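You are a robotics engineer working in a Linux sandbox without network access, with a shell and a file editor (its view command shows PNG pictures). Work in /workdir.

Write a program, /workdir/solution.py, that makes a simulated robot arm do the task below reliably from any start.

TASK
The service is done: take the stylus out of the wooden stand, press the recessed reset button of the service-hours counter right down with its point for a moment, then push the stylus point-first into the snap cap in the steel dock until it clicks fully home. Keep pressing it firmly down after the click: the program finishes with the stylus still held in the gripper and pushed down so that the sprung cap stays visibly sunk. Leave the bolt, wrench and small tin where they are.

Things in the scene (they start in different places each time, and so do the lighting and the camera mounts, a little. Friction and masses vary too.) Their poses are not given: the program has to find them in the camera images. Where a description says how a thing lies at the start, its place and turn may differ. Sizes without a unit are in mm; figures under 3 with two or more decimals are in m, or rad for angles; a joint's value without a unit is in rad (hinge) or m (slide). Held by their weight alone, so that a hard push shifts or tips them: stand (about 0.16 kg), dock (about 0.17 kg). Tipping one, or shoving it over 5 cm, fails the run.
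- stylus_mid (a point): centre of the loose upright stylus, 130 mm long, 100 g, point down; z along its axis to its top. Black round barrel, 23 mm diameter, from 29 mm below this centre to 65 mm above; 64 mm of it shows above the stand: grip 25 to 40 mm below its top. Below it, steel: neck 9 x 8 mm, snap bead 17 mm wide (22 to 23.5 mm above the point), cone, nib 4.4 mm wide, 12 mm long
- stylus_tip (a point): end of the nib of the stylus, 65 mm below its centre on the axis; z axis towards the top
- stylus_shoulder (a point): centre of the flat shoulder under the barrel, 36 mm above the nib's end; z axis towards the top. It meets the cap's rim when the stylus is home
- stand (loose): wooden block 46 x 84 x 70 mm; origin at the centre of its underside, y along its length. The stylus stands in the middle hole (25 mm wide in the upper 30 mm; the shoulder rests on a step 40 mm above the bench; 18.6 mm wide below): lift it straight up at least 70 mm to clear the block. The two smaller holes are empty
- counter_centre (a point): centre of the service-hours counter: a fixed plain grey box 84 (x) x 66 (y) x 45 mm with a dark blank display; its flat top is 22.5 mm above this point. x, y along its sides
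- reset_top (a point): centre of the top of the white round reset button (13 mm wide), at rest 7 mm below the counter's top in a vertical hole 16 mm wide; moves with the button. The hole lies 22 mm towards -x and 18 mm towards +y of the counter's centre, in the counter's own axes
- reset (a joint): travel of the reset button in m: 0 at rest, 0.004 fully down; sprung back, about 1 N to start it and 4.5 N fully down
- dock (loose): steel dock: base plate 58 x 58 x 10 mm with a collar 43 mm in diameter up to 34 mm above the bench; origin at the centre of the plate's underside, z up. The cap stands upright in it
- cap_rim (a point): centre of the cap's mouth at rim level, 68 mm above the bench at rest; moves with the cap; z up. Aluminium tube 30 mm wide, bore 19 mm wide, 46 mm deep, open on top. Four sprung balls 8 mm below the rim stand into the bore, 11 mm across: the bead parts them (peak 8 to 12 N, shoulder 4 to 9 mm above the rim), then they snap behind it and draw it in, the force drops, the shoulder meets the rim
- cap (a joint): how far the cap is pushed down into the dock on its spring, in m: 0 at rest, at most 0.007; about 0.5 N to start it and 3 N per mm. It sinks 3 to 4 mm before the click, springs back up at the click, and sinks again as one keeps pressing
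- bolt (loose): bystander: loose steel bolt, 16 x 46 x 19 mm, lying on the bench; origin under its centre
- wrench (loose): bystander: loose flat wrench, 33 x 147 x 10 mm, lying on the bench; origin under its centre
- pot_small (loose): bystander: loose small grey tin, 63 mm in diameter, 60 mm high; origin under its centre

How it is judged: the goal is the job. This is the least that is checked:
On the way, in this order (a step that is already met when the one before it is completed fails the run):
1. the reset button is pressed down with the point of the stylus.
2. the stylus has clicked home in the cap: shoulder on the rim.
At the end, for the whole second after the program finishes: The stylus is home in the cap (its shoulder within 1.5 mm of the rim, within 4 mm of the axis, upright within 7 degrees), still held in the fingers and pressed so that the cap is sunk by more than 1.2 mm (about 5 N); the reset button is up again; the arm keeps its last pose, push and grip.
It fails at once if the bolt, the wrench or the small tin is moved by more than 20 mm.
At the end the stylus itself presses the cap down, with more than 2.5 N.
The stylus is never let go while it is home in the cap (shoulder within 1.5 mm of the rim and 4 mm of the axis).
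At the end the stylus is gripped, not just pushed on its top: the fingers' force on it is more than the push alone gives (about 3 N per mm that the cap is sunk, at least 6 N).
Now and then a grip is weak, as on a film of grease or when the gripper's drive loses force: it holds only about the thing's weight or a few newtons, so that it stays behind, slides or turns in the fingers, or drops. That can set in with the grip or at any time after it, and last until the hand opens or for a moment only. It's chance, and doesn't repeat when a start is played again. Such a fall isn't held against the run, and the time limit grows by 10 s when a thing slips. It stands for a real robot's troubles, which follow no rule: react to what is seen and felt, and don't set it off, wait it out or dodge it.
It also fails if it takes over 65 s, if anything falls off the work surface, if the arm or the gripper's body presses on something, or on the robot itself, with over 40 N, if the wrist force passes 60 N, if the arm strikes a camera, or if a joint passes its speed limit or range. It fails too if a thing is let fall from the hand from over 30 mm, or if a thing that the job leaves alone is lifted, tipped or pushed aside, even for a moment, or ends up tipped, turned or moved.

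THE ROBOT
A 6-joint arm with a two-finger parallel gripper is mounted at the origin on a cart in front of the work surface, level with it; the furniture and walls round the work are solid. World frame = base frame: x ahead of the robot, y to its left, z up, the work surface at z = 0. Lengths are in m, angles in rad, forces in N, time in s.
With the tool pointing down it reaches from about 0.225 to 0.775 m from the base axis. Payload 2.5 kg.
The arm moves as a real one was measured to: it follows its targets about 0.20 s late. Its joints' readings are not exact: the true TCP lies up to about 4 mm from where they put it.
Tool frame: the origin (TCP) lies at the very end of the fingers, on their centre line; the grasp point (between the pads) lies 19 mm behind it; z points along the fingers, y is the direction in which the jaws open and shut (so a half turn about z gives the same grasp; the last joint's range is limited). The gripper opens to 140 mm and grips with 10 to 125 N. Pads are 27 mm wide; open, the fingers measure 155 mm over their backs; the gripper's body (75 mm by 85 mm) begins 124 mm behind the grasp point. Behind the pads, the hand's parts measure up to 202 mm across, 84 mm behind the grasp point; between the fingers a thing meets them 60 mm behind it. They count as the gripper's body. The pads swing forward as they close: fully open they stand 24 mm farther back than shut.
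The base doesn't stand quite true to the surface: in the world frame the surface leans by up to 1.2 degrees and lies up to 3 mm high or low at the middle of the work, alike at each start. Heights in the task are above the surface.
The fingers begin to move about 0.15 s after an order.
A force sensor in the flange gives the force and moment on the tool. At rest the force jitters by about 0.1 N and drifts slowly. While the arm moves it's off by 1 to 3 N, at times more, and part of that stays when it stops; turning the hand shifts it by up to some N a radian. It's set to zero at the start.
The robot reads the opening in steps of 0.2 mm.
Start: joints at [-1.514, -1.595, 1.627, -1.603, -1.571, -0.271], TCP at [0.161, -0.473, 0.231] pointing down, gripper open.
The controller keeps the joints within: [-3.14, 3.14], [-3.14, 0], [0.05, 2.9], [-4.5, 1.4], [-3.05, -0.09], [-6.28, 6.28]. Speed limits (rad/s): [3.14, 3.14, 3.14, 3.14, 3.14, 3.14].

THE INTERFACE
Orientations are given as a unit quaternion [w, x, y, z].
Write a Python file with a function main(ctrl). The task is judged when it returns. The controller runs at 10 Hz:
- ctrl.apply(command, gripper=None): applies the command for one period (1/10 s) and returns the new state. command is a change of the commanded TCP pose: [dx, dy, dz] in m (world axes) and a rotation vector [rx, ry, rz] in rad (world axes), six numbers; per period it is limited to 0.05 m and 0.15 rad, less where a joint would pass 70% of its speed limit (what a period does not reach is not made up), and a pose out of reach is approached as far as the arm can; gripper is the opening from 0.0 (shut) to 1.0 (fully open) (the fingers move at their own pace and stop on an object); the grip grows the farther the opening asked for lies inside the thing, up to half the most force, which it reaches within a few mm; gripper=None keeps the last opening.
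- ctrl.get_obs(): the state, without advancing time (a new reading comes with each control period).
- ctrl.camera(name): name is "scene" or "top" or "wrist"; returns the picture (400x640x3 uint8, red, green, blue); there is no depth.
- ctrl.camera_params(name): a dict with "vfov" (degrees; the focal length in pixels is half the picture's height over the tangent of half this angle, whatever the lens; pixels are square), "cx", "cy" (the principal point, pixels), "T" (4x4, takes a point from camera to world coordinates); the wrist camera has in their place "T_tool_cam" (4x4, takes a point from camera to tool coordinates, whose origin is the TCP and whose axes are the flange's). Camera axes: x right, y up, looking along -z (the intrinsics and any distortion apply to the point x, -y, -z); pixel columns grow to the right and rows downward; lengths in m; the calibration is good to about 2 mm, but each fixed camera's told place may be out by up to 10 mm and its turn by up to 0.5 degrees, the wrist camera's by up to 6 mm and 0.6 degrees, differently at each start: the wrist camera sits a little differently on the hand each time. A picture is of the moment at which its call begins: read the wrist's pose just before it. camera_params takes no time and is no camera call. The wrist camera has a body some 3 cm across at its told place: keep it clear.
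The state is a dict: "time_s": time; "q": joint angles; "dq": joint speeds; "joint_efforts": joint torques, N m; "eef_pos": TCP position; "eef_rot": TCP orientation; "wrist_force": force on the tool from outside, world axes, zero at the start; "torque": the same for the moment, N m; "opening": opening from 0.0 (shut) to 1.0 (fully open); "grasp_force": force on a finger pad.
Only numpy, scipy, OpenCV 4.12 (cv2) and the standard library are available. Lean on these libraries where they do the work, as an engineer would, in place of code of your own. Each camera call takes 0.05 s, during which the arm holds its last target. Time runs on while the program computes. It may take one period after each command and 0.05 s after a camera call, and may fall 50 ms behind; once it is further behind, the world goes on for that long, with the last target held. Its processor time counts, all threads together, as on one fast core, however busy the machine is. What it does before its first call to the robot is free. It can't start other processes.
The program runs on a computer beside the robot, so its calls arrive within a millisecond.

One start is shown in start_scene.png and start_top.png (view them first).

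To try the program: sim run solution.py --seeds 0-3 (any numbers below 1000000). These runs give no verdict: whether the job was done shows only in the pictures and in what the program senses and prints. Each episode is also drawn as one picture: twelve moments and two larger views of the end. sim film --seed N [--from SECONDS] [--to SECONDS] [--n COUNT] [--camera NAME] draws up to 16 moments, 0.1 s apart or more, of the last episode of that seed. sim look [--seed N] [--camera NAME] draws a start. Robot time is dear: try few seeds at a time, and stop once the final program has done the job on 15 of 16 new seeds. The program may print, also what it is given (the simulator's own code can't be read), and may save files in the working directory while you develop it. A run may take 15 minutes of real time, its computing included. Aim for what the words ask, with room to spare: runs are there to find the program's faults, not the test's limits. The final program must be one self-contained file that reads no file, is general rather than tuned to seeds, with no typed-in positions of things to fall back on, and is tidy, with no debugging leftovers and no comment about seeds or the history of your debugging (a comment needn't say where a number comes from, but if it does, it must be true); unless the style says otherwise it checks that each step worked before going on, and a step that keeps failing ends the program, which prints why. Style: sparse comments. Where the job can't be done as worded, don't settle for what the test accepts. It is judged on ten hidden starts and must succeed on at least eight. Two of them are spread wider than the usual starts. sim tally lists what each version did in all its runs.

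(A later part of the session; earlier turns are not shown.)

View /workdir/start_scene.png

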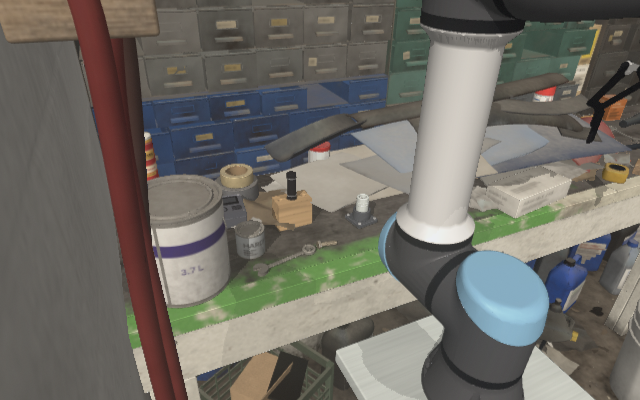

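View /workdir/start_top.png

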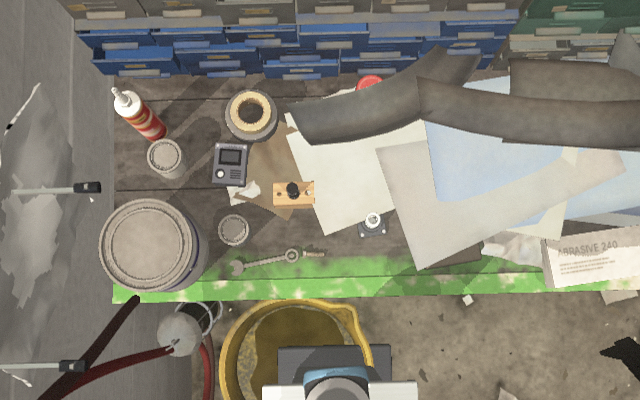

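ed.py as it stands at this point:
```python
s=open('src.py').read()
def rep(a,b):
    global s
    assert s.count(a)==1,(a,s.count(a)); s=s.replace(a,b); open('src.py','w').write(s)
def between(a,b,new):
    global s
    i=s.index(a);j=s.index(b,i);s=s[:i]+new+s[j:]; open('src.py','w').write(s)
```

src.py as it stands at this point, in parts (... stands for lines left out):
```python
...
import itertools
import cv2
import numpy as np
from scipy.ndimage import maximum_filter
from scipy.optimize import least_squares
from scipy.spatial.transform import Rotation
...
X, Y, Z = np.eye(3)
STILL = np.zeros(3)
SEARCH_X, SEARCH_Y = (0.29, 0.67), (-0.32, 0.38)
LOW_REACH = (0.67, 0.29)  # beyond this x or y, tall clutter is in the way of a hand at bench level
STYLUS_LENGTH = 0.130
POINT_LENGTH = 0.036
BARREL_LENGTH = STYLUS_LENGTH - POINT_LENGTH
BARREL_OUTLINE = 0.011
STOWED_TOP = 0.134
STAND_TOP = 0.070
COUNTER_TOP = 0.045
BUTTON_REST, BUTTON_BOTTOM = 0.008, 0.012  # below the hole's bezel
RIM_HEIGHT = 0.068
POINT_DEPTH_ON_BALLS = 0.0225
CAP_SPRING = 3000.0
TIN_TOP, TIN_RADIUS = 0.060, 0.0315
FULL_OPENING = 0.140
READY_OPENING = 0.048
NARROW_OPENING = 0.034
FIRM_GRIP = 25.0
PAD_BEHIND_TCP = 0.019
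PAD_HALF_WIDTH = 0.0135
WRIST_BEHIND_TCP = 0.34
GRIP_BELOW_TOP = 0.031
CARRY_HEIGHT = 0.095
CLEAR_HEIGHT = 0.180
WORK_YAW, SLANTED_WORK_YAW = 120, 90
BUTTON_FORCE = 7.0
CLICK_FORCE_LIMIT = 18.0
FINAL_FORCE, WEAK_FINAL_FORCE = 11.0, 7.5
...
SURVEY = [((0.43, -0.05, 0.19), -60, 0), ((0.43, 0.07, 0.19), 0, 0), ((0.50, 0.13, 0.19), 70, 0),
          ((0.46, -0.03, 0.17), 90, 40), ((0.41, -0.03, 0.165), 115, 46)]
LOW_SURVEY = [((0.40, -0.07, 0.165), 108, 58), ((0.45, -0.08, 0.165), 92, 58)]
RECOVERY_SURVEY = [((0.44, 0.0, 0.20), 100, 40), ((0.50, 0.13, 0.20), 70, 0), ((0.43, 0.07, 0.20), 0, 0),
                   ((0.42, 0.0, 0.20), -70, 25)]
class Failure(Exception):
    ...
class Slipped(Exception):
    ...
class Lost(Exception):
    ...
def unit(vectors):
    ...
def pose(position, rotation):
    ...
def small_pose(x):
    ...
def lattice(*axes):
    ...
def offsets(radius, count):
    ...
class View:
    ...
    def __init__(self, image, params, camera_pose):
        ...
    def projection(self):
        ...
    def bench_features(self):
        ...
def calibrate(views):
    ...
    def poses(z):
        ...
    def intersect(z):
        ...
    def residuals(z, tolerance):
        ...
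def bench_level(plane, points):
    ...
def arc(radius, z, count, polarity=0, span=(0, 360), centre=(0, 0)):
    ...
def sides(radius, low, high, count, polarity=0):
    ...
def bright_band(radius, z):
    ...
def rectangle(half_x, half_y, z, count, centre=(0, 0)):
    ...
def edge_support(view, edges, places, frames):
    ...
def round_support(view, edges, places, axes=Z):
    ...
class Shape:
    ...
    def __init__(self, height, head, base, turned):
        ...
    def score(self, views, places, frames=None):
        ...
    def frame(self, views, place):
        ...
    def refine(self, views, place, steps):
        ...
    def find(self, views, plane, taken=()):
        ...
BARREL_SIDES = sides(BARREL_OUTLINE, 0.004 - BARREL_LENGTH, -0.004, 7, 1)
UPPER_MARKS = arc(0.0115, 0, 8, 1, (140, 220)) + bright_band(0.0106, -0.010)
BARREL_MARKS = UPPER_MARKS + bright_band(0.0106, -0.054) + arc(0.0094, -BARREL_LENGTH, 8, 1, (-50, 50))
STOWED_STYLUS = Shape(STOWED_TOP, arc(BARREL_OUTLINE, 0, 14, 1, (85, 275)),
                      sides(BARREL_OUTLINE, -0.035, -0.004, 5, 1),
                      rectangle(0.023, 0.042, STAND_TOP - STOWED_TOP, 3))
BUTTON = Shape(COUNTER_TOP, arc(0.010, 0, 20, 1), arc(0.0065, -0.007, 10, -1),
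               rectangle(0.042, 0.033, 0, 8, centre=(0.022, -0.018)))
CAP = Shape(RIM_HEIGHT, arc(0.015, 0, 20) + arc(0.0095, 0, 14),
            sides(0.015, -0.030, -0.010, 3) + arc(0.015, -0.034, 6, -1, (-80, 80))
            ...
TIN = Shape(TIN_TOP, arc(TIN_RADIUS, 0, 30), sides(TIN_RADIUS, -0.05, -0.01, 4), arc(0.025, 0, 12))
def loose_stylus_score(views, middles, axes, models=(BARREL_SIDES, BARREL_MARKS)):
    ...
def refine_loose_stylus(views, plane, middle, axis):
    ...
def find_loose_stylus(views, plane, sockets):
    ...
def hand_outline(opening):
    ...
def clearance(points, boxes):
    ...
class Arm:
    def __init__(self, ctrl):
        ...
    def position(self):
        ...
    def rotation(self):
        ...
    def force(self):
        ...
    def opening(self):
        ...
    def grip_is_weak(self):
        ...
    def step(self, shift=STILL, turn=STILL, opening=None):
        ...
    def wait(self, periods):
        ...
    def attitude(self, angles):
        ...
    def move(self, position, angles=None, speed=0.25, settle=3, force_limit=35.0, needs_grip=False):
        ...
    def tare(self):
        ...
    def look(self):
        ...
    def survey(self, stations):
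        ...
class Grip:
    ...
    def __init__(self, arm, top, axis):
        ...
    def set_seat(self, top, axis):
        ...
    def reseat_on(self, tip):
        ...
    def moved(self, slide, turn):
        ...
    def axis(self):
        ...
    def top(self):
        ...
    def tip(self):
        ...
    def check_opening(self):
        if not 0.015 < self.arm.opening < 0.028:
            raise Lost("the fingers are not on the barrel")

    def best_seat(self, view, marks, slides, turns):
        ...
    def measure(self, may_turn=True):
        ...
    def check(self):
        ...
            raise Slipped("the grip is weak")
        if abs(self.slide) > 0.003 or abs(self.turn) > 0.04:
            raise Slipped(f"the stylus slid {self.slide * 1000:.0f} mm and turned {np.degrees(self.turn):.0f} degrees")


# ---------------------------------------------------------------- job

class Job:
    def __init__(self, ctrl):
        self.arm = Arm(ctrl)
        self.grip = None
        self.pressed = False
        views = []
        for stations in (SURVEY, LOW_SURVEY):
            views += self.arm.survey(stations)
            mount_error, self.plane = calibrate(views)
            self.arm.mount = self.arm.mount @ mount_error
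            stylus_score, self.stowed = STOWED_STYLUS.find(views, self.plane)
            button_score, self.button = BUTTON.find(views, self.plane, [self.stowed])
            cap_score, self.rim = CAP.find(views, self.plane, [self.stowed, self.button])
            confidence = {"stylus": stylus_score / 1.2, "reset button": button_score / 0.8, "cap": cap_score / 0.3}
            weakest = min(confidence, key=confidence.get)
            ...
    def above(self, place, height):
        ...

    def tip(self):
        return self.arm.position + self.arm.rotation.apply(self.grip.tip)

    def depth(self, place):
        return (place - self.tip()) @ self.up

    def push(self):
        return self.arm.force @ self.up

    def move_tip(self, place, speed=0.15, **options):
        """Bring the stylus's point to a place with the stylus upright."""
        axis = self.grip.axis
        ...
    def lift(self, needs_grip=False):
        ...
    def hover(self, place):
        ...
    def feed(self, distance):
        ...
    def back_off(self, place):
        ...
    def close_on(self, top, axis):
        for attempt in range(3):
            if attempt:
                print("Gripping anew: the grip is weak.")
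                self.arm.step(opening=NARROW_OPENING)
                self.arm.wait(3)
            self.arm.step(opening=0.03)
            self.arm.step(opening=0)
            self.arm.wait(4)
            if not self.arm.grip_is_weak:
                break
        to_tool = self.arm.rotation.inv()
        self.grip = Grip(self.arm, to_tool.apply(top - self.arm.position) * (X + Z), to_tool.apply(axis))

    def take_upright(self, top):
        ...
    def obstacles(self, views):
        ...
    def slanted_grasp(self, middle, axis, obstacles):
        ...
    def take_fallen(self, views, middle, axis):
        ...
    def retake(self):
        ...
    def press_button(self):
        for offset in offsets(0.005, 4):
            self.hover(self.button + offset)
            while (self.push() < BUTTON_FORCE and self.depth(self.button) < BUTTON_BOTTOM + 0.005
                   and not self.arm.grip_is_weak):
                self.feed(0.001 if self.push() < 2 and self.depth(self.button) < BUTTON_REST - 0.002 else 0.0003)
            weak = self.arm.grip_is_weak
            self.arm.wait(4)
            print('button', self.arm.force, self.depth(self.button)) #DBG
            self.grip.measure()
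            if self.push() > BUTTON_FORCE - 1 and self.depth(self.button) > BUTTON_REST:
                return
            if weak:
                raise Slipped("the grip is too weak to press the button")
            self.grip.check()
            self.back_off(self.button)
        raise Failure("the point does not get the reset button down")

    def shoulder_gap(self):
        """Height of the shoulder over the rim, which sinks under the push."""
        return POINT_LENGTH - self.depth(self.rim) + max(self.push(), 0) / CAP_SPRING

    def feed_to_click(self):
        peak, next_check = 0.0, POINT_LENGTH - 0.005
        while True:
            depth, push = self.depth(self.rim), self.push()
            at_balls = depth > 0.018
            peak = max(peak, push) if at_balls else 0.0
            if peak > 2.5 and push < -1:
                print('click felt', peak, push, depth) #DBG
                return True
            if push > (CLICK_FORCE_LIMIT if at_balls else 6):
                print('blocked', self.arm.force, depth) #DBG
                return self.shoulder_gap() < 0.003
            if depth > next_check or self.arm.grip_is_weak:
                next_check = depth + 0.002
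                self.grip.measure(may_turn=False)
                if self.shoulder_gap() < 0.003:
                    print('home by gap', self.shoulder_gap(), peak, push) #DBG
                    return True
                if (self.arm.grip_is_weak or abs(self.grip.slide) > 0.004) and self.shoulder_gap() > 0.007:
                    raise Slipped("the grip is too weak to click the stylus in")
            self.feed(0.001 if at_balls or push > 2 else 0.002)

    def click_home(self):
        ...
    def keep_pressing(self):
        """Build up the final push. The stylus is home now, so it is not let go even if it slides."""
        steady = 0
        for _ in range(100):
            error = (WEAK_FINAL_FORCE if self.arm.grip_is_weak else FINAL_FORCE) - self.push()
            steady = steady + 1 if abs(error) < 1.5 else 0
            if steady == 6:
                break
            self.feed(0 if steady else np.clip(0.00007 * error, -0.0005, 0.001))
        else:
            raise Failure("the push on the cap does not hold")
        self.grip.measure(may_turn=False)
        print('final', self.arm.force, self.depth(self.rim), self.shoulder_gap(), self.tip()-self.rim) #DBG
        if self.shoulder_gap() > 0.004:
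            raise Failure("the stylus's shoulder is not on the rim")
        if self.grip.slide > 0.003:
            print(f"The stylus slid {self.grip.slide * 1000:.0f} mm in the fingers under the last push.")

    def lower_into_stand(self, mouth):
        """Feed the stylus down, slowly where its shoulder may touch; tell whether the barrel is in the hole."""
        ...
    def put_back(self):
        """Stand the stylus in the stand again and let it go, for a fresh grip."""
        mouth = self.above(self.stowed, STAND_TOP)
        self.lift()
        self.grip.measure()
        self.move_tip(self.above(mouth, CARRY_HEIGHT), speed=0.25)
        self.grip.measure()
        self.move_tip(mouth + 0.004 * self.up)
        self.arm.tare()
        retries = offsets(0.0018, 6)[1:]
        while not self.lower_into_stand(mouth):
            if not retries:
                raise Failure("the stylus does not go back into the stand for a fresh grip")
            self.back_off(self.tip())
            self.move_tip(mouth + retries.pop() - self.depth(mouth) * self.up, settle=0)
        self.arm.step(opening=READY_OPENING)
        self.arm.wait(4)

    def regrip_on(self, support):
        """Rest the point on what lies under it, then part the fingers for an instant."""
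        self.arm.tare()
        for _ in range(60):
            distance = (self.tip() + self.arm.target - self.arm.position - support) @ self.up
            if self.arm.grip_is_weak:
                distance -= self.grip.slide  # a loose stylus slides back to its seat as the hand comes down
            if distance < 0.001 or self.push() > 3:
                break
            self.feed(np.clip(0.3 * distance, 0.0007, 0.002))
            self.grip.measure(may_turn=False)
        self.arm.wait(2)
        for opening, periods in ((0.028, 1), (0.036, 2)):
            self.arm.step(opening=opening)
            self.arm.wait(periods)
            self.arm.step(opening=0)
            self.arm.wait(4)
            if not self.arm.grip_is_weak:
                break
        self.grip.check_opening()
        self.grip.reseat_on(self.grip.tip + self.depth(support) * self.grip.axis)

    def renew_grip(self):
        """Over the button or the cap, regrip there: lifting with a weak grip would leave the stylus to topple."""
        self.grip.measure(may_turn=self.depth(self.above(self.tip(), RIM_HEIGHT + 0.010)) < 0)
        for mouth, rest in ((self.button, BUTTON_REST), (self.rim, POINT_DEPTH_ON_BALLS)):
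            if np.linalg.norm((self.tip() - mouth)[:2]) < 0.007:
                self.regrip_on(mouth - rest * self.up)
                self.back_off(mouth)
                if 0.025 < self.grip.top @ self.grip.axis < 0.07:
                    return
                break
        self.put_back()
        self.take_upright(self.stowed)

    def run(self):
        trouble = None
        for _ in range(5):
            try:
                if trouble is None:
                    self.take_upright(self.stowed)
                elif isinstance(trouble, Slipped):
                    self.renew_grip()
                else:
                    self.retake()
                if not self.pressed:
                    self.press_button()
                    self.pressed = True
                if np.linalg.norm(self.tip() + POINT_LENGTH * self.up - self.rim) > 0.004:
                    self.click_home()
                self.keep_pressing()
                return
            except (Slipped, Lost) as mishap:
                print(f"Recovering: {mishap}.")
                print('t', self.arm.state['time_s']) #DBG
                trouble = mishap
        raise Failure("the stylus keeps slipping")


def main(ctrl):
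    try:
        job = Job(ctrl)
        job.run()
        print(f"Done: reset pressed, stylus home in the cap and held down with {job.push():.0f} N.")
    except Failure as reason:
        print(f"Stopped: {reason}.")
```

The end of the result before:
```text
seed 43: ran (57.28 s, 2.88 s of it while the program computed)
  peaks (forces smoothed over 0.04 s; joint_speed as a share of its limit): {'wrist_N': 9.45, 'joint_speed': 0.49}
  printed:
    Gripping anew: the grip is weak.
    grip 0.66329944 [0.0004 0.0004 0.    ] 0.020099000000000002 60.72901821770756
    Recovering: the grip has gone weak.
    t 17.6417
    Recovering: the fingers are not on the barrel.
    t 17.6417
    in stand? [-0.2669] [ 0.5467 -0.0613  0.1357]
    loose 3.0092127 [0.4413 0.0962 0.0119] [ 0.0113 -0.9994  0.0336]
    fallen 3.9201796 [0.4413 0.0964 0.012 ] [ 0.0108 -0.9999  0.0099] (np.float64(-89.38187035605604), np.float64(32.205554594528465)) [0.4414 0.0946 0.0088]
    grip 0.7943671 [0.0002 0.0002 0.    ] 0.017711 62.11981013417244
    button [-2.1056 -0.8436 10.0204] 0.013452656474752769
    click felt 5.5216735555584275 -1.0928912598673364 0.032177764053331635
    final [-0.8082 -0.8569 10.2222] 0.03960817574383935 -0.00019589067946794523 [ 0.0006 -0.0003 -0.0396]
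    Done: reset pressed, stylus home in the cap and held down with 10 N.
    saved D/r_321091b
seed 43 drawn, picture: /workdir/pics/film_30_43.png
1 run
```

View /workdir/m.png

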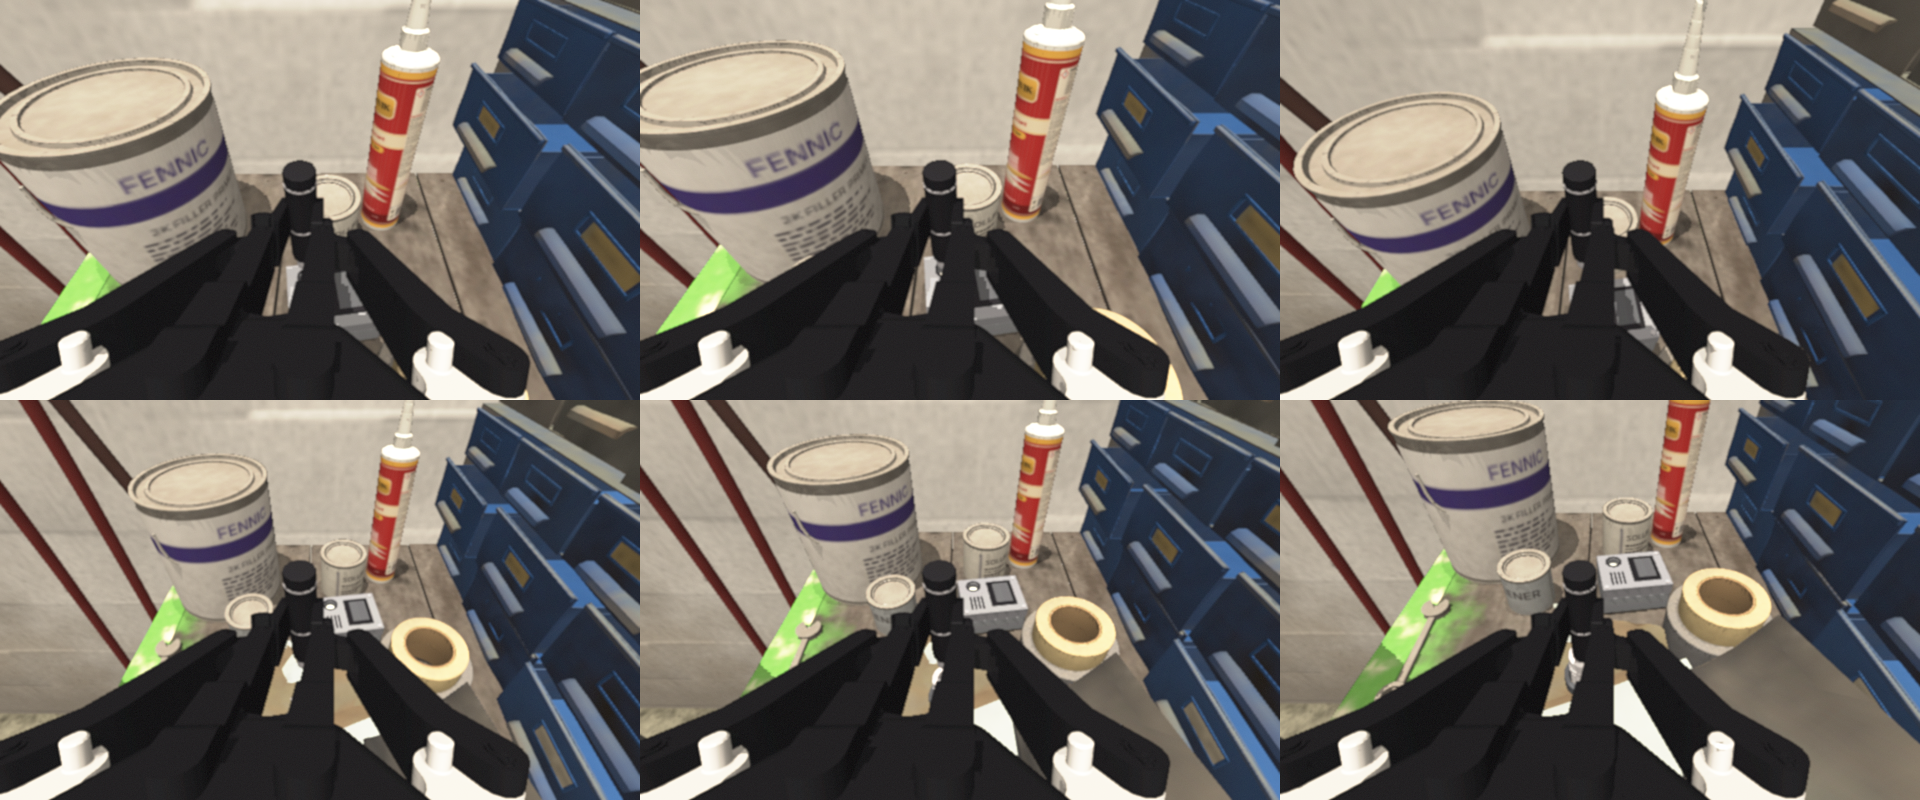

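```bash
cd /workdir; python3 - <<'E'
from ed import *
rep("0.015 < self.arm.opening","0.012 < self.arm.opening")
rep("np.clip(0.3 * distance, 0.0007, 0.002)","np.clip(0.25 * distance, 0.0007, 0.005)")
rep('''        self.lift()
        self.grip.measure()
        self.move_tip(self.above(mouth, CARRY_HEIGHT), speed=0.25)
        self.grip.measure()
        self.move_tip(mouth + 0.004 * self.up)
''','''        if not self.is_over(mouth):
            self.lift()
            self.grip.measure()
            self.move_tip(self.above(mouth, CARRY_HEIGHT), speed=0.25)
            self.grip.measure()
        if self.depth(mouth) < 0:
            self.move_tip(mouth + 0.004 * self.up)
''')
rep("if np.linalg.norm((self.tip() - mouth)[:2]) < 0.007:","if self.is_over(mouth):")
rep("    def push(self):",'''    def is_over(self, place):
        return np.linalg.norm((self.tip() - place)[:2]) < 0.007

    def push(self):''')
rep('''                self.keep_pressing()
                return
''','''                return
''')
rep("    def run(self):\n",'    def bring_home(self):\n        """Take the stylus, press the button and click it into the cap, recovering from slips."""\n')
rep('''        job.run()
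        print(f"Done: reset pressed, stylus home in the cap and held down with {job.push():.0f} N.")
    except Failure as''','''        job.bring_home()
        job.keep_pressing()
    except (Failure, Lost) as''')
rep('''in the fingers under the last push.")
''','''in the fingers under the last push.")
        print(f"Done: stylus held down with {self.push():.1f} N, its shoulder {self.shoulder_gap() * 1000:.1f} mm "
              f"from the rim, gripped with {self.arm.state['grasp_force']:.0f} N.")
''')
rep('''> BUTTON_REST:
''','''> BUTTON_REST:
                print(f"Reset pressed with {self.push():.1f} N, the point {self.depth(self.button) * 1000:.1f} mm deep.")
''')
rep("                print('click felt', peak, push, depth) #DBG\n",'                print(f"Click felt after a peak of {peak:.1f} N.")\n')
rep("    def feed_to_click(self):\n",'    def feed_to_click(self):\n        """Feed the stylus into the cap; tell whether the bead has passed the balls."""\n')
rep("class Job:\n    def __init__(self, ctrl):\n        self.arm = Arm(ctrl)\n        self.grip = None\n        self.pressed = False\n        views = []",
"class Job:\n    def __init__(self, ctrl):\n        self.arm = Arm(ctrl)\n        self.plane = self.up = self.stowed = self.button = self.rim = self.grip = None\n        self.pressed = False\n\n    def locate(self):\n        \"\"\"Find the bench, the top of the stowed stylus, the mouth of the button's hole and the cap's rim.\"\"\"\n        views = []")
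rep("    try:\n        job = Job(ctrl)\n","    job = Job(ctrl)\n    try:\n        job.locate()\n")
rep('print("Gripping anew: the grip is weak.")','print("Recovering: the grip is weak on closing.")')
E
grep -v '#DBG' src.py > solution.py; python3 -m pyflakes solution.py 2>&1 | head; awk 'length>120' solution.py; wc -l solution.py; sed -n '/^class Arm/,$p' solution.py; sim run solution.py --seeds 1000-1003
```

```text
                print(f"Reset pressed with {self.push():.1f} N, the point {self.depth(self.button) * 1000:.1f} mm deep.")
839 solution.py
class Arm:
    def __init__(self, ctrl):
        self.ctrl = ctrl
        self.state = ctrl.get_obs()
        self.target, self.target_rotation = self.position, self.rotation
        self.camera = ctrl.camera_params("wrist")
        self.mount = np.array(self.camera["T_tool_cam"])
        self.bias = STILL
        self.level = Rotation.identity()
        self.angles = self.rotation.as_euler("ZYX", degrees=True)[:2]

    @property
    def position(self):
        return np.array(self.state["eef_pos"])

    @property
    def rotation(self):
        return Rotation.from_quat(np.roll(self.state["eef_rot"], -1))

    @property
    def force(self):
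        return self.state["wrist_force"] - self.bias

    @property
    def opening(self):
        return self.state["opening"] * FULL_OPENING

    @property
    def grip_is_weak(self):
        return self.state["grasp_force"] < FIRM_GRIP

    def step(self, shift=STILL, turn=STILL, opening=None):
        self.target = self.target + shift
        self.target_rotation = Rotation.from_rotvec(turn) * self.target_rotation
        self.state = self.ctrl.apply(np.r_[shift, turn], None if opening is None else opening / FULL_OPENING)

    def wait(self, periods):
        for _ in range(periods):
            self.step()

    def attitude(self, angles):
        """Tool rotation for a yaw and a tilt in degrees; a positive tilt leans the hand towards its camera."""
        return self.level * Rotation.from_euler("ZYX", [*angles, 180], degrees=True)

    def move(self, position, angles=None, speed=0.25, settle=3, force_limit=35.0, needs_grip=False):
        start, start_angles = self.target, self.angles
        shift, swing = position - start, np.zeros(2) if angles is None else angles - start_angles
        turn_rate = 50 if abs(swing[0]) < 100 else 38
        periods = int(10 * max(np.linalg.norm(shift) / speed, np.linalg.norm(swing) / turn_rate, 0.3)) + 1
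        for share in (1 - np.cos(np.linspace(0, np.pi, periods + 1)[1:])) / 2:
            self.angles = start_angles + share * swing
            turn = self.attitude(self.angles) * self.target_rotation.inv()
            self.step(start + share * shift - self.target, turn.as_rotvec())
            if np.linalg.norm(self.force) > force_limit:
                self.step(self.position - self.target + 0.003 * unit(self.force))
                raise Failure("the hand has run into something")
            if needs_grip and self.grip_is_weak:
                self.step((self.position - self.target) / 2)
                self.wait(2)
                raise Slipped("the grip has gone weak")
        self.wait(settle)

    def tare(self):
        readings = []
        for _ in range(3):
            self.step()
            readings.append(self.state["wrist_force"])
        self.bias = np.mean(readings, axis=0)

    def look(self):
        """A wrist picture, posed in the tool frame."""
        return View(self.ctrl.camera("wrist"), self.camera, self.mount)

    def survey(self, stations):
        """Wrist pictures from the stations, posed in the world frame."""
        views = []
        for position, *angles in stations:
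            self.move(position, angles, settle=4)
            views.append(self.look())
            views[-1].pose = pose(self.position, self.rotation) @ self.mount
        return views


class Grip:
    """Where the stylus sits in the tool frame: it can slide towards its top and turn between the pads."""

    def __init__(self, arm, top, axis):
        self.arm = arm
        self.set_seat(top, axis)
        self.check_opening()
        shifts = lattice(*[np.arange(-0.004, 0.004, 0.0002)] * 2, [0])
        scores = round_support(arm.look(), UPPER_MARKS, top + shifts, axis)
        if scores.max() < 0.15:
            raise Lost("the stylus is not seen between the fingers")
        self.picture_shift = shifts[scores.argmax()]

    def set_seat(self, top, axis):
        """Measure slips from this seat."""
        self.first_top, self.first_axis = top, axis
        self.pivot = top - axis * (axis @ (top + PAD_BEHIND_TCP * Z))
        self.slide = self.turn = 0.0

    def reseat_on(self, tip):
        """Find how the stylus has leant over about its point while the fingers were open."""
        self.set_seat(tip + STYLUS_LENGTH * self.axis, self.axis)
        self.pivot = tip
        _, slide, turn = self.best_seat(self.arm.look(), UPPER_MARKS, [0], np.arange(-0.25, 0.25, 0.001))
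        self.set_seat(*self.moved(slide, turn))

    def moved(self, slide, turn):
        rotation = Rotation.from_rotvec(np.multiply.outer(turn, Y))
        top = self.first_top - self.pivot + np.multiply.outer(slide, self.first_axis)
        return self.pivot + rotation.apply(top), rotation.apply(self.first_axis)

    @property
    def axis(self):
        return self.moved(self.slide, self.turn)[1]

    @property
    def top(self):
        return self.moved(self.slide, self.turn)[0]

    @property
    def tip(self):
        return self.top - STYLUS_LENGTH * self.axis

    def check_opening(self):
        if not 0.012 < self.arm.opening < 0.028:
            raise Lost("the fingers are not on the barrel")

    def best_seat(self, view, marks, slides, turns):
        seats = lattice(slides, turns)
        tops, axes = self.moved(*seats.T)
        scores = round_support(view, marks, tops + self.picture_shift, axes)
        return scores.max(), *seats[scores.argmax()]

    def measure(self, may_turn=True):
        """A turn can only be told from a slide by the lower marks, which are hidden in the stand or the cap."""
        self.check_opening()
        view = self.arm.look()
        score, slide, turn = self.best_seat(view, UPPER_MARKS, np.arange(-0.05, 0.032, 0.0002), [self.turn])
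        if may_turn and (abs(slide - self.slide) > 0.001 or score < 0.3):
            score, slide, turn = self.best_seat(view, BARREL_MARKS, np.arange(-0.05, 0.032, 0.0005),
                                                np.arange(-0.6, 0.6, 0.008))
        if score < 0.15:
            raise Lost("the stylus is not seen between the fingers")
        self.slide, self.turn = slide, turn

    def check(self):
        self.measure()
        if self.arm.grip_is_weak:
            raise Slipped("the grip is weak")
        if abs(self.slide) > 0.003 or abs(self.turn) > 0.04:
            raise Slipped(f"the stylus slid {self.slide * 1000:.0f} mm and turned {np.degrees(self.turn):.0f} degrees")


# ---------------------------------------------------------------- job

class Job:
    def __init__(self, ctrl):
        self.arm = Arm(ctrl)
        self.plane = self.up = self.stowed = self.button = self.rim = self.grip = None
        self.pressed = False

    def locate(self):
        """Find the bench, the top of the stowed stylus, the mouth of the button's hole and the cap's rim."""
        views = []
        for stations in (SURVEY, LOW_SURVEY):
            views += self.arm.survey(stations)
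            mount_error, self.plane = calibrate(views)
            self.arm.mount = self.arm.mount @ mount_error
            stylus_score, self.stowed = STOWED_STYLUS.find(views, self.plane)
            button_score, self.button = BUTTON.find(views, self.plane, [self.stowed])
            cap_score, self.rim = CAP.find(views, self.plane, [self.stowed, self.button])
            confidence = {"stylus": stylus_score / 1.2, "reset button": button_score / 0.8, "cap": cap_score / 0.3}
            weakest = min(confidence, key=confidence.get)
            if confidence[weakest] > 2:
                break
        if confidence[weakest] < 1:
            raise Failure(f"cannot find the {weakest}")
        self.up = unit(np.r_[-self.plane[:2], 1])
        self.arm.level = Rotation.from_rotvec(np.cross(Z, self.up))

    def above(self, place, height):
        return place + (bench_level(self.plane, place) + height - place[2]) * self.up

    def tip(self):
        return self.arm.position + self.arm.rotation.apply(self.grip.tip)

    def depth(self, place):
        return (place - self.tip()) @ self.up

    def is_over(self, place):
        return np.linalg.norm((self.tip() - place)[:2]) < 0.007

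    def push(self):
        return self.arm.force @ self.up

    def move_tip(self, place, speed=0.15, **options):
        """Bring the stylus's point to a place with the stylus upright."""
        axis = self.grip.axis
        tilt = -np.degrees(np.arctan2(axis[0], -axis[2]))
        angles = (WORK_YAW if abs(tilt) < 25 else SLANTED_WORK_YAW, tilt)
        self.arm.move(place - self.arm.attitude(angles).apply(self.grip.tip), angles, speed, **options)
        self.grip.check_opening()

    def lift(self, needs_grip=False):
        rise = self.depth(self.above(self.tip(), CARRY_HEIGHT))
        if rise > 0.005:
            self.arm.move(self.arm.position + rise * self.up, speed=0.12, settle=1, needs_grip=needs_grip)

    def hover(self, place):
        """Stop with the point just over a place and the force zeroed."""
        if np.linalg.norm(self.tip() - place) > 0.015:
            self.lift(needs_grip=True)
            self.grip.check()
            self.move_tip(self.above(place, CARRY_HEIGHT), speed=0.25, settle=1)
            self.grip.check()
        self.move_tip(place + 0.004 * self.up, needs_grip=True)
        self.arm.tare()
        self.grip.check()

    def feed(self, distance):
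        """One period's move down, giving way to any sideways force."""
        sideways = self.arm.force - self.push() * self.up
        give = np.clip(0.00006 * (np.linalg.norm(sideways) - 0.8), 0, 0.0004)
        self.arm.step(give * unit(sideways) - distance * self.up)
        self.grip.check_opening()

    def back_off(self, place):
        self.arm.move(self.arm.position + (self.depth(place) + 0.004) * self.up, speed=0.1)

    def close_on(self, top, axis):
        for attempt in range(3):
            if attempt:
                print("Recovering: the grip is weak on closing.")
                self.arm.step(opening=NARROW_OPENING)
                self.arm.wait(3)
            self.arm.step(opening=0.03)
            self.arm.step(opening=0)
            self.arm.wait(4)
            if not self.arm.grip_is_weak:
                break
        to_tool = self.arm.rotation.inv()
        self.grip = Grip(self.arm, to_tool.apply(top - self.arm.position) * (X + Z), to_tool.apply(axis))

    def take_upright(self, top):
        self.arm.step(opening=READY_OPENING)
        self.arm.move(top + 0.035 * self.up, (WORK_YAW, 0), settle=1)
        self.arm.move(top - (GRIP_BELOW_TOP + PAD_BEHIND_TCP) * self.up, speed=0.12)
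        self.close_on(top, self.up)

    def obstacles(self, views):
        counter, tin = BUTTON.frame(views, self.button), TIN.find(views, self.plane)[1]
        boxes = [(self.above(self.stowed, STAND_TOP), STOWED_STYLUS.frame(views, self.stowed), (0.023, 0.042)),
                 (self.button + counter @ (0.022, -0.018, 0), counter, (0.042, 0.033)),
                 (self.above(self.rim, 0.010), CAP.frame(views, self.rim), (0.029, 0.029))]
        for frame in Rotation.from_rotvec(np.outer(np.radians(range(0, 180, 30)), Z)).as_matrix():
            boxes += [(top, frame, (radius, radius / 4)) for top, radius in ((tin, TIN_RADIUS), (self.rim, 0.02))]
        return boxes

    def slanted_grasp(self, middle, axis, obstacles):
        """TCP position and angles for a fallen stylus, with the hand leaning towards its top."""
        heading, lean = unit(axis * (X + Y)), np.degrees(np.arccos(axis @ self.up))
        yaw = np.degrees(np.arctan2(heading[1], heading[0]))
        hand = hand_outline(NARROW_OPENING)
        grasps = []
        for along, tilt in lattice(np.arange(-0.02, 0.036, 0.005), np.arange(max(lean - 72, 0), 50, 3)):
            rotation = self.arm.attitude((yaw, tilt))
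            position = middle + along * axis + rotation.apply(0.006 * Z)
            points = position + rotation.apply(hand)
            rise = max(0.002 + (bench_level(self.plane, points) - points[:, 2]).max(), 0) * Z
            room = clearance(points + rise, obstacles)
            wrist = position - rotation.apply(WRIST_BEHIND_TCP * Z)
            if room > 0 and np.hypot(*wrist[:2]) > 0.25 and (points[:, :2] < LOW_REACH).all():
                merit = min(room, 0.008) - 0.0001 * abs(tilt - min(lean, 33)) - 0.05 * abs(along - 0.005)
                grasps.append((merit, position + rise, (yaw, tilt)))
        if not grasps:
            raise Failure("there is no room to grip the fallen stylus")
        return max(grasps, key=lambda grasp: grasp[0])[1:]

    def take_fallen(self, views, middle, axis):
        obstacles = self.obstacles(views)
        position, angles = self.slanted_grasp(middle, axis, obstacles)
        self.arm.step(opening=NARROW_OPENING)
        way_out = axis if axis[2] > 0.6 else self.up
        views = views + self.arm.survey([(self.above(position, CLEAR_HEIGHT), *angles)])
        _, middle, axis = refine_loose_stylus(views, self.plane, middle, axis)
        position, angles = self.slanted_grasp(middle, axis, obstacles)
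        self.arm.move(position + 0.075 * way_out, angles, speed=0.15)
        self.arm.tare()
        self.arm.move(position, speed=0.018, force_limit=8)
        self.close_on(middle + axis * BARREL_LENGTH / 2, axis)
        self.arm.move(position + 0.03 * way_out, speed=0.08, settle=0)
        self.arm.move(self.above(position, CLEAR_HEIGHT + 0.02), speed=0.15, settle=0)
        self.move_tip(self.above(position, CARRY_HEIGHT + 0.02))
        self.grip.measure()
        self.grip.set_seat(self.grip.top, self.grip.axis)

    def retake(self):
        """Find and grip a stylus that has left the fingers."""
        self.arm.step(opening=READY_OPENING)
        self.arm.move(self.above(self.arm.position, CLEAR_HEIGHT + 0.02), speed=0.15, settle=0)
        views = self.arm.survey([(self.above(self.stowed, CLEAR_HEIGHT + 0.02), WORK_YAW, 0)])
        _, top = STOWED_STYLUS.refine(views, self.stowed, [0.002, 0.001, 0.0005, 0.0002])
        if round_support(views[0], STOWED_STYLUS.head, top[None])[0] > 0.5:
            self.stowed = self.above(top, STOWED_TOP)
            self.take_upright(self.stowed)
            return
        self.arm.step(opening=FULL_OPENING)
        views += self.arm.survey(RECOVERY_SURVEY)
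        sockets = [self.rim - 0.02 * self.up, self.button - 0.007 * self.up, self.above(self.stowed, 0.035)]
        score, middle, axis = find_loose_stylus(views, self.plane, sockets)
        if score < 0.8:
            raise Failure("the stylus has fallen out of sight")
        if np.linalg.norm(middle - axis * BARREL_LENGTH / 2 - self.rim) < 0.005:
            self.take_upright(self.rim + BARREL_LENGTH * self.up)
        elif axis @ self.up > 0.995:
            self.take_upright(middle + axis * BARREL_LENGTH / 2)
        else:
            self.take_fallen(views, middle, axis)

    def press_button(self):
        for offset in offsets(0.005, 4):
            self.hover(self.button + offset)
            while (self.push() < BUTTON_FORCE and self.depth(self.button) < BUTTON_BOTTOM + 0.005
                   and not self.arm.grip_is_weak):
                self.feed(0.001 if self.push() < 2 and self.depth(self.button) < BUTTON_REST - 0.002 else 0.0003)
            weak = self.arm.grip_is_weak
            self.arm.wait(4)
            self.grip.measure()
            if self.push() > BUTTON_FORCE - 1 and self.depth(self.button) > BUTTON_REST:
                print(f"Reset pressed with {self.push():.1f} N, the point {self.depth(self.button) * 1000:.1f} mm deep.")
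                return
            if weak:
                raise Slipped("the grip is too weak to press the button")
            self.grip.check()
            self.back_off(self.button)
        raise Failure("the point does not get the reset button down")

    def shoulder_gap(self):
        """Height of the shoulder over the rim, which sinks under the push."""
        return POINT_LENGTH - self.depth(self.rim) + max(self.push(), 0) / CAP_SPRING

    def feed_to_click(self):
        """Feed the stylus into the cap; tell whether the bead has passed the balls."""
        peak, next_check = 0.0, POINT_LENGTH - 0.005
        while True:
            depth, push = self.depth(self.rim), self.push()
            at_balls = depth > 0.018
            peak = max(peak, push) if at_balls else 0.0
            if peak > 2.5 and push < -1:
                print(f"Click felt after a peak of {peak:.1f} N.")
                return True
            if push > (CLICK_FORCE_LIMIT if at_balls else 6):
                return self.shoulder_gap() < 0.003
            if depth > next_check or self.arm.grip_is_weak:
                next_check = depth + 0.002
                self.grip.measure(may_turn=False)
                if self.shoulder_gap() < 0.003:
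                    return True
                if (self.arm.grip_is_weak or abs(self.grip.slide) > 0.004) and self.shoulder_gap() > 0.007:
                    raise Slipped("the grip is too weak to click the stylus in")
            self.feed(0.001 if at_balls or push > 2 else 0.002)

    def click_home(self):
        for offset in offsets(0.005, 6):
            self.hover(self.rim + offset)
            if self.feed_to_click():
                return
            self.grip.measure(may_turn=False)
            self.back_off(self.rim)
        raise Failure("the stylus does not click into the cap")

    def keep_pressing(self):
        """Build up the final push. The stylus is home now, so it is not let go even if it slides."""
        steady = 0
        for _ in range(100):
            error = (WEAK_FINAL_FORCE if self.arm.grip_is_weak else FINAL_FORCE) - self.push()
            steady = steady + 1 if abs(error) < 1.5 else 0
            if steady == 6:
                break
            self.feed(0 if steady else np.clip(0.00007 * error, -0.0005, 0.001))
        else:
            raise Failure("the push on the cap does not hold")
        self.grip.measure(may_turn=False)
        if self.shoulder_gap() > 0.004:
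            raise Failure("the stylus's shoulder is not on the rim")
        if self.grip.slide > 0.003:
            print(f"The stylus slid {self.grip.slide * 1000:.0f} mm in the fingers under the last push.")
        print(f"Done: stylus held down with {self.push():.1f} N, its shoulder {self.shoulder_gap() * 1000:.1f} mm "
              f"from the rim, gripped with {self.arm.state['grasp_force']:.0f} N.")

    def lower_into_stand(self, mouth):
        """Feed the stylus down, slowly where its shoulder may touch; tell whether the barrel is in the hole."""
        seat = STAND_TOP - STOWED_TOP + STYLUS_LENGTH
        while self.push() < 2.5 and (self.arm.target - mouth) @ self.up > 0.005:
            depth = self.depth(mouth) + (self.arm.position - self.arm.target) @ self.up
            if depth > seat - 0.002:
                break
            self.feed(0.0008 if abs(depth - POINT_LENGTH + 0.001) < 0.007 or depth > seat - 0.009 else 0.0025)
        self.arm.wait(2)
        self.grip.measure(may_turn=False)
        return self.depth(mouth) > POINT_LENGTH + 0.008

    def put_back(self):
        """Stand the stylus in the stand again and let it go, for a fresh grip."""
        mouth = self.above(self.stowed, STAND_TOP)
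        if not self.is_over(mouth):
            self.lift()
            self.grip.measure()
            self.move_tip(self.above(mouth, CARRY_HEIGHT), speed=0.25)
            self.grip.measure()
        if self.depth(mouth) < 0:
            self.move_tip(mouth + 0.004 * self.up)
        self.arm.tare()
        retries = offsets(0.0018, 6)[1:]
        while not self.lower_into_stand(mouth):
            if not retries:
                raise Failure("the stylus does not go back into the stand for a fresh grip")
            self.back_off(self.tip())
            self.move_tip(mouth + retries.pop() - self.depth(mouth) * self.up, settle=0)
        self.arm.step(opening=READY_OPENING)
        self.arm.wait(4)

    def regrip_on(self, support):
        """Rest the point on what lies under it, then part the fingers for an instant."""
        self.arm.tare()
        for _ in range(60):
            distance = (self.tip() + self.arm.target - self.arm.position - support) @ self.up
            if self.arm.grip_is_weak:
                distance -= self.grip.slide  # a loose stylus slides back to its seat as the hand comes down
            if distance < 0.001 or self.push() > 3:
                break
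            self.feed(np.clip(0.25 * distance, 0.0007, 0.005))
            self.grip.measure(may_turn=False)
        self.arm.wait(2)
        for opening, periods in ((0.028, 1), (0.036, 2)):
            self.arm.step(opening=opening)
            self.arm.wait(periods)
            self.arm.step(opening=0)
            self.arm.wait(4)
            if not self.arm.grip_is_weak:
                break
        self.grip.check_opening()
        self.grip.reseat_on(self.grip.tip + self.depth(support) * self.grip.axis)

    def renew_grip(self):
        """Over the button or the cap, regrip there: lifting with a weak grip would leave the stylus to topple."""
        self.grip.measure(may_turn=self.depth(self.above(self.tip(), RIM_HEIGHT + 0.010)) < 0)
        for mouth, rest in ((self.button, BUTTON_REST), (self.rim, POINT_DEPTH_ON_BALLS)):
            if self.is_over(mouth):
                self.regrip_on(mouth - rest * self.up)
                self.back_off(mouth)
                if 0.025 < self.grip.top @ self.grip.axis < 0.07:
                    return
                break
        self.put_back()
        self.take_upright(self.stowed)

    def bring_home(self):
        """Take the stylus, press the button and click it into the cap, recovering from slips."""
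        trouble = None
        for _ in range(5):
            try:
                if trouble is None:
                    self.take_upright(self.stowed)
                elif isinstance(trouble, Slipped):
                    self.renew_grip()
                else:
                    self.retake()
                if not self.pressed:
                    self.press_button()
                    self.pressed = True
                if np.linalg.norm(self.tip() + POINT_LENGTH * self.up - self.rim) > 0.004:
                    self.click_home()
                return
            except (Slipped, Lost) as mishap:
                print(f"Recovering: {mishap}.")
                trouble = mishap
        raise Failure("the stylus keeps slipping")


def main(ctrl):
    job = Job(ctrl)
    try:
        job.locate()
        job.bring_home()
        job.keep_pressing()
    except (Failure, Lost) as reason:
        print(f"Stopped: {reason}.")
seed 1000: ran (28.9 s, 1.45 s of it while the program computed)
  peaks (forces smoothed over 0.04 s; joint_speed as a share of its limit): {'wrist_N': 10.96, 'joint_speed': 0.39}
  printed:
    Reset pressed with 11.6 N, the point 14.4 mm deep.
    Click felt after a peak of 5.0 N.
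    Done: stylus held down with 10.0 N, its shoulder -0.7 mm from the rim, gripped with 62 N.
seed 1001: ran (28.07 s, 1.52 s of it while the program computed)
  peaks (forces smoothed over 0.04 s; joint_speed as a share of its limit): {'wrist_N': 10.43, 'joint_speed': 0.38}
  printed:
    Reset pressed with 11.1 N, the point 14.1 mm deep.
    Click felt after a peak of 5.1 N.
    Done: stylus held down with 10.3 N, its shoulder -0.5 mm from the rim, gripped with 62 N.
seed 1002: ran (28.22 s, 1.38 s of it while the program computed)
  peaks (forces smoothed over 0.04 s; joint_speed as a share of its limit): {'wrist_N': 11.41, 'joint_speed': 0.37}
  printed:
    Reset pressed with 12.3 N, the point 13.5 mm deep.
    Click felt after a peak of 5.3 N.
    Done: stylus held down with 10.4 N, its shoulder 0.4 mm from the rim, gripped with 62 N.
seed 1003: ran (28.73 s, 1.43 s of it while the program computed)
  peaks (forces smoothed over 0.04 s; joint_speed as a share of its limit): {'wrist_N': 10.86, 'joint_speed': 0.37}
  printed:
    Recovering: the grip is weak on closing.
    Reset pressed with 11.2 N, the point 12.3 mm deep.
    Click felt after a peak of 5.3 N.
    Done: stylus held down with 10.3 N, its shoulder 1.2 mm from the rim, gripped with 63 N.
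seed 1000 drawn, picture: /workdir/pics/film_34_1000.png
seed 1001 drawn, picture: /workdir/pics/film_34_1001.png
seed 1002 drawn, picture: /workdir/pics/film_34_1002.png
seed 1003 drawn, picture: /workdir/pics/film_34_1003.png
4 run
```

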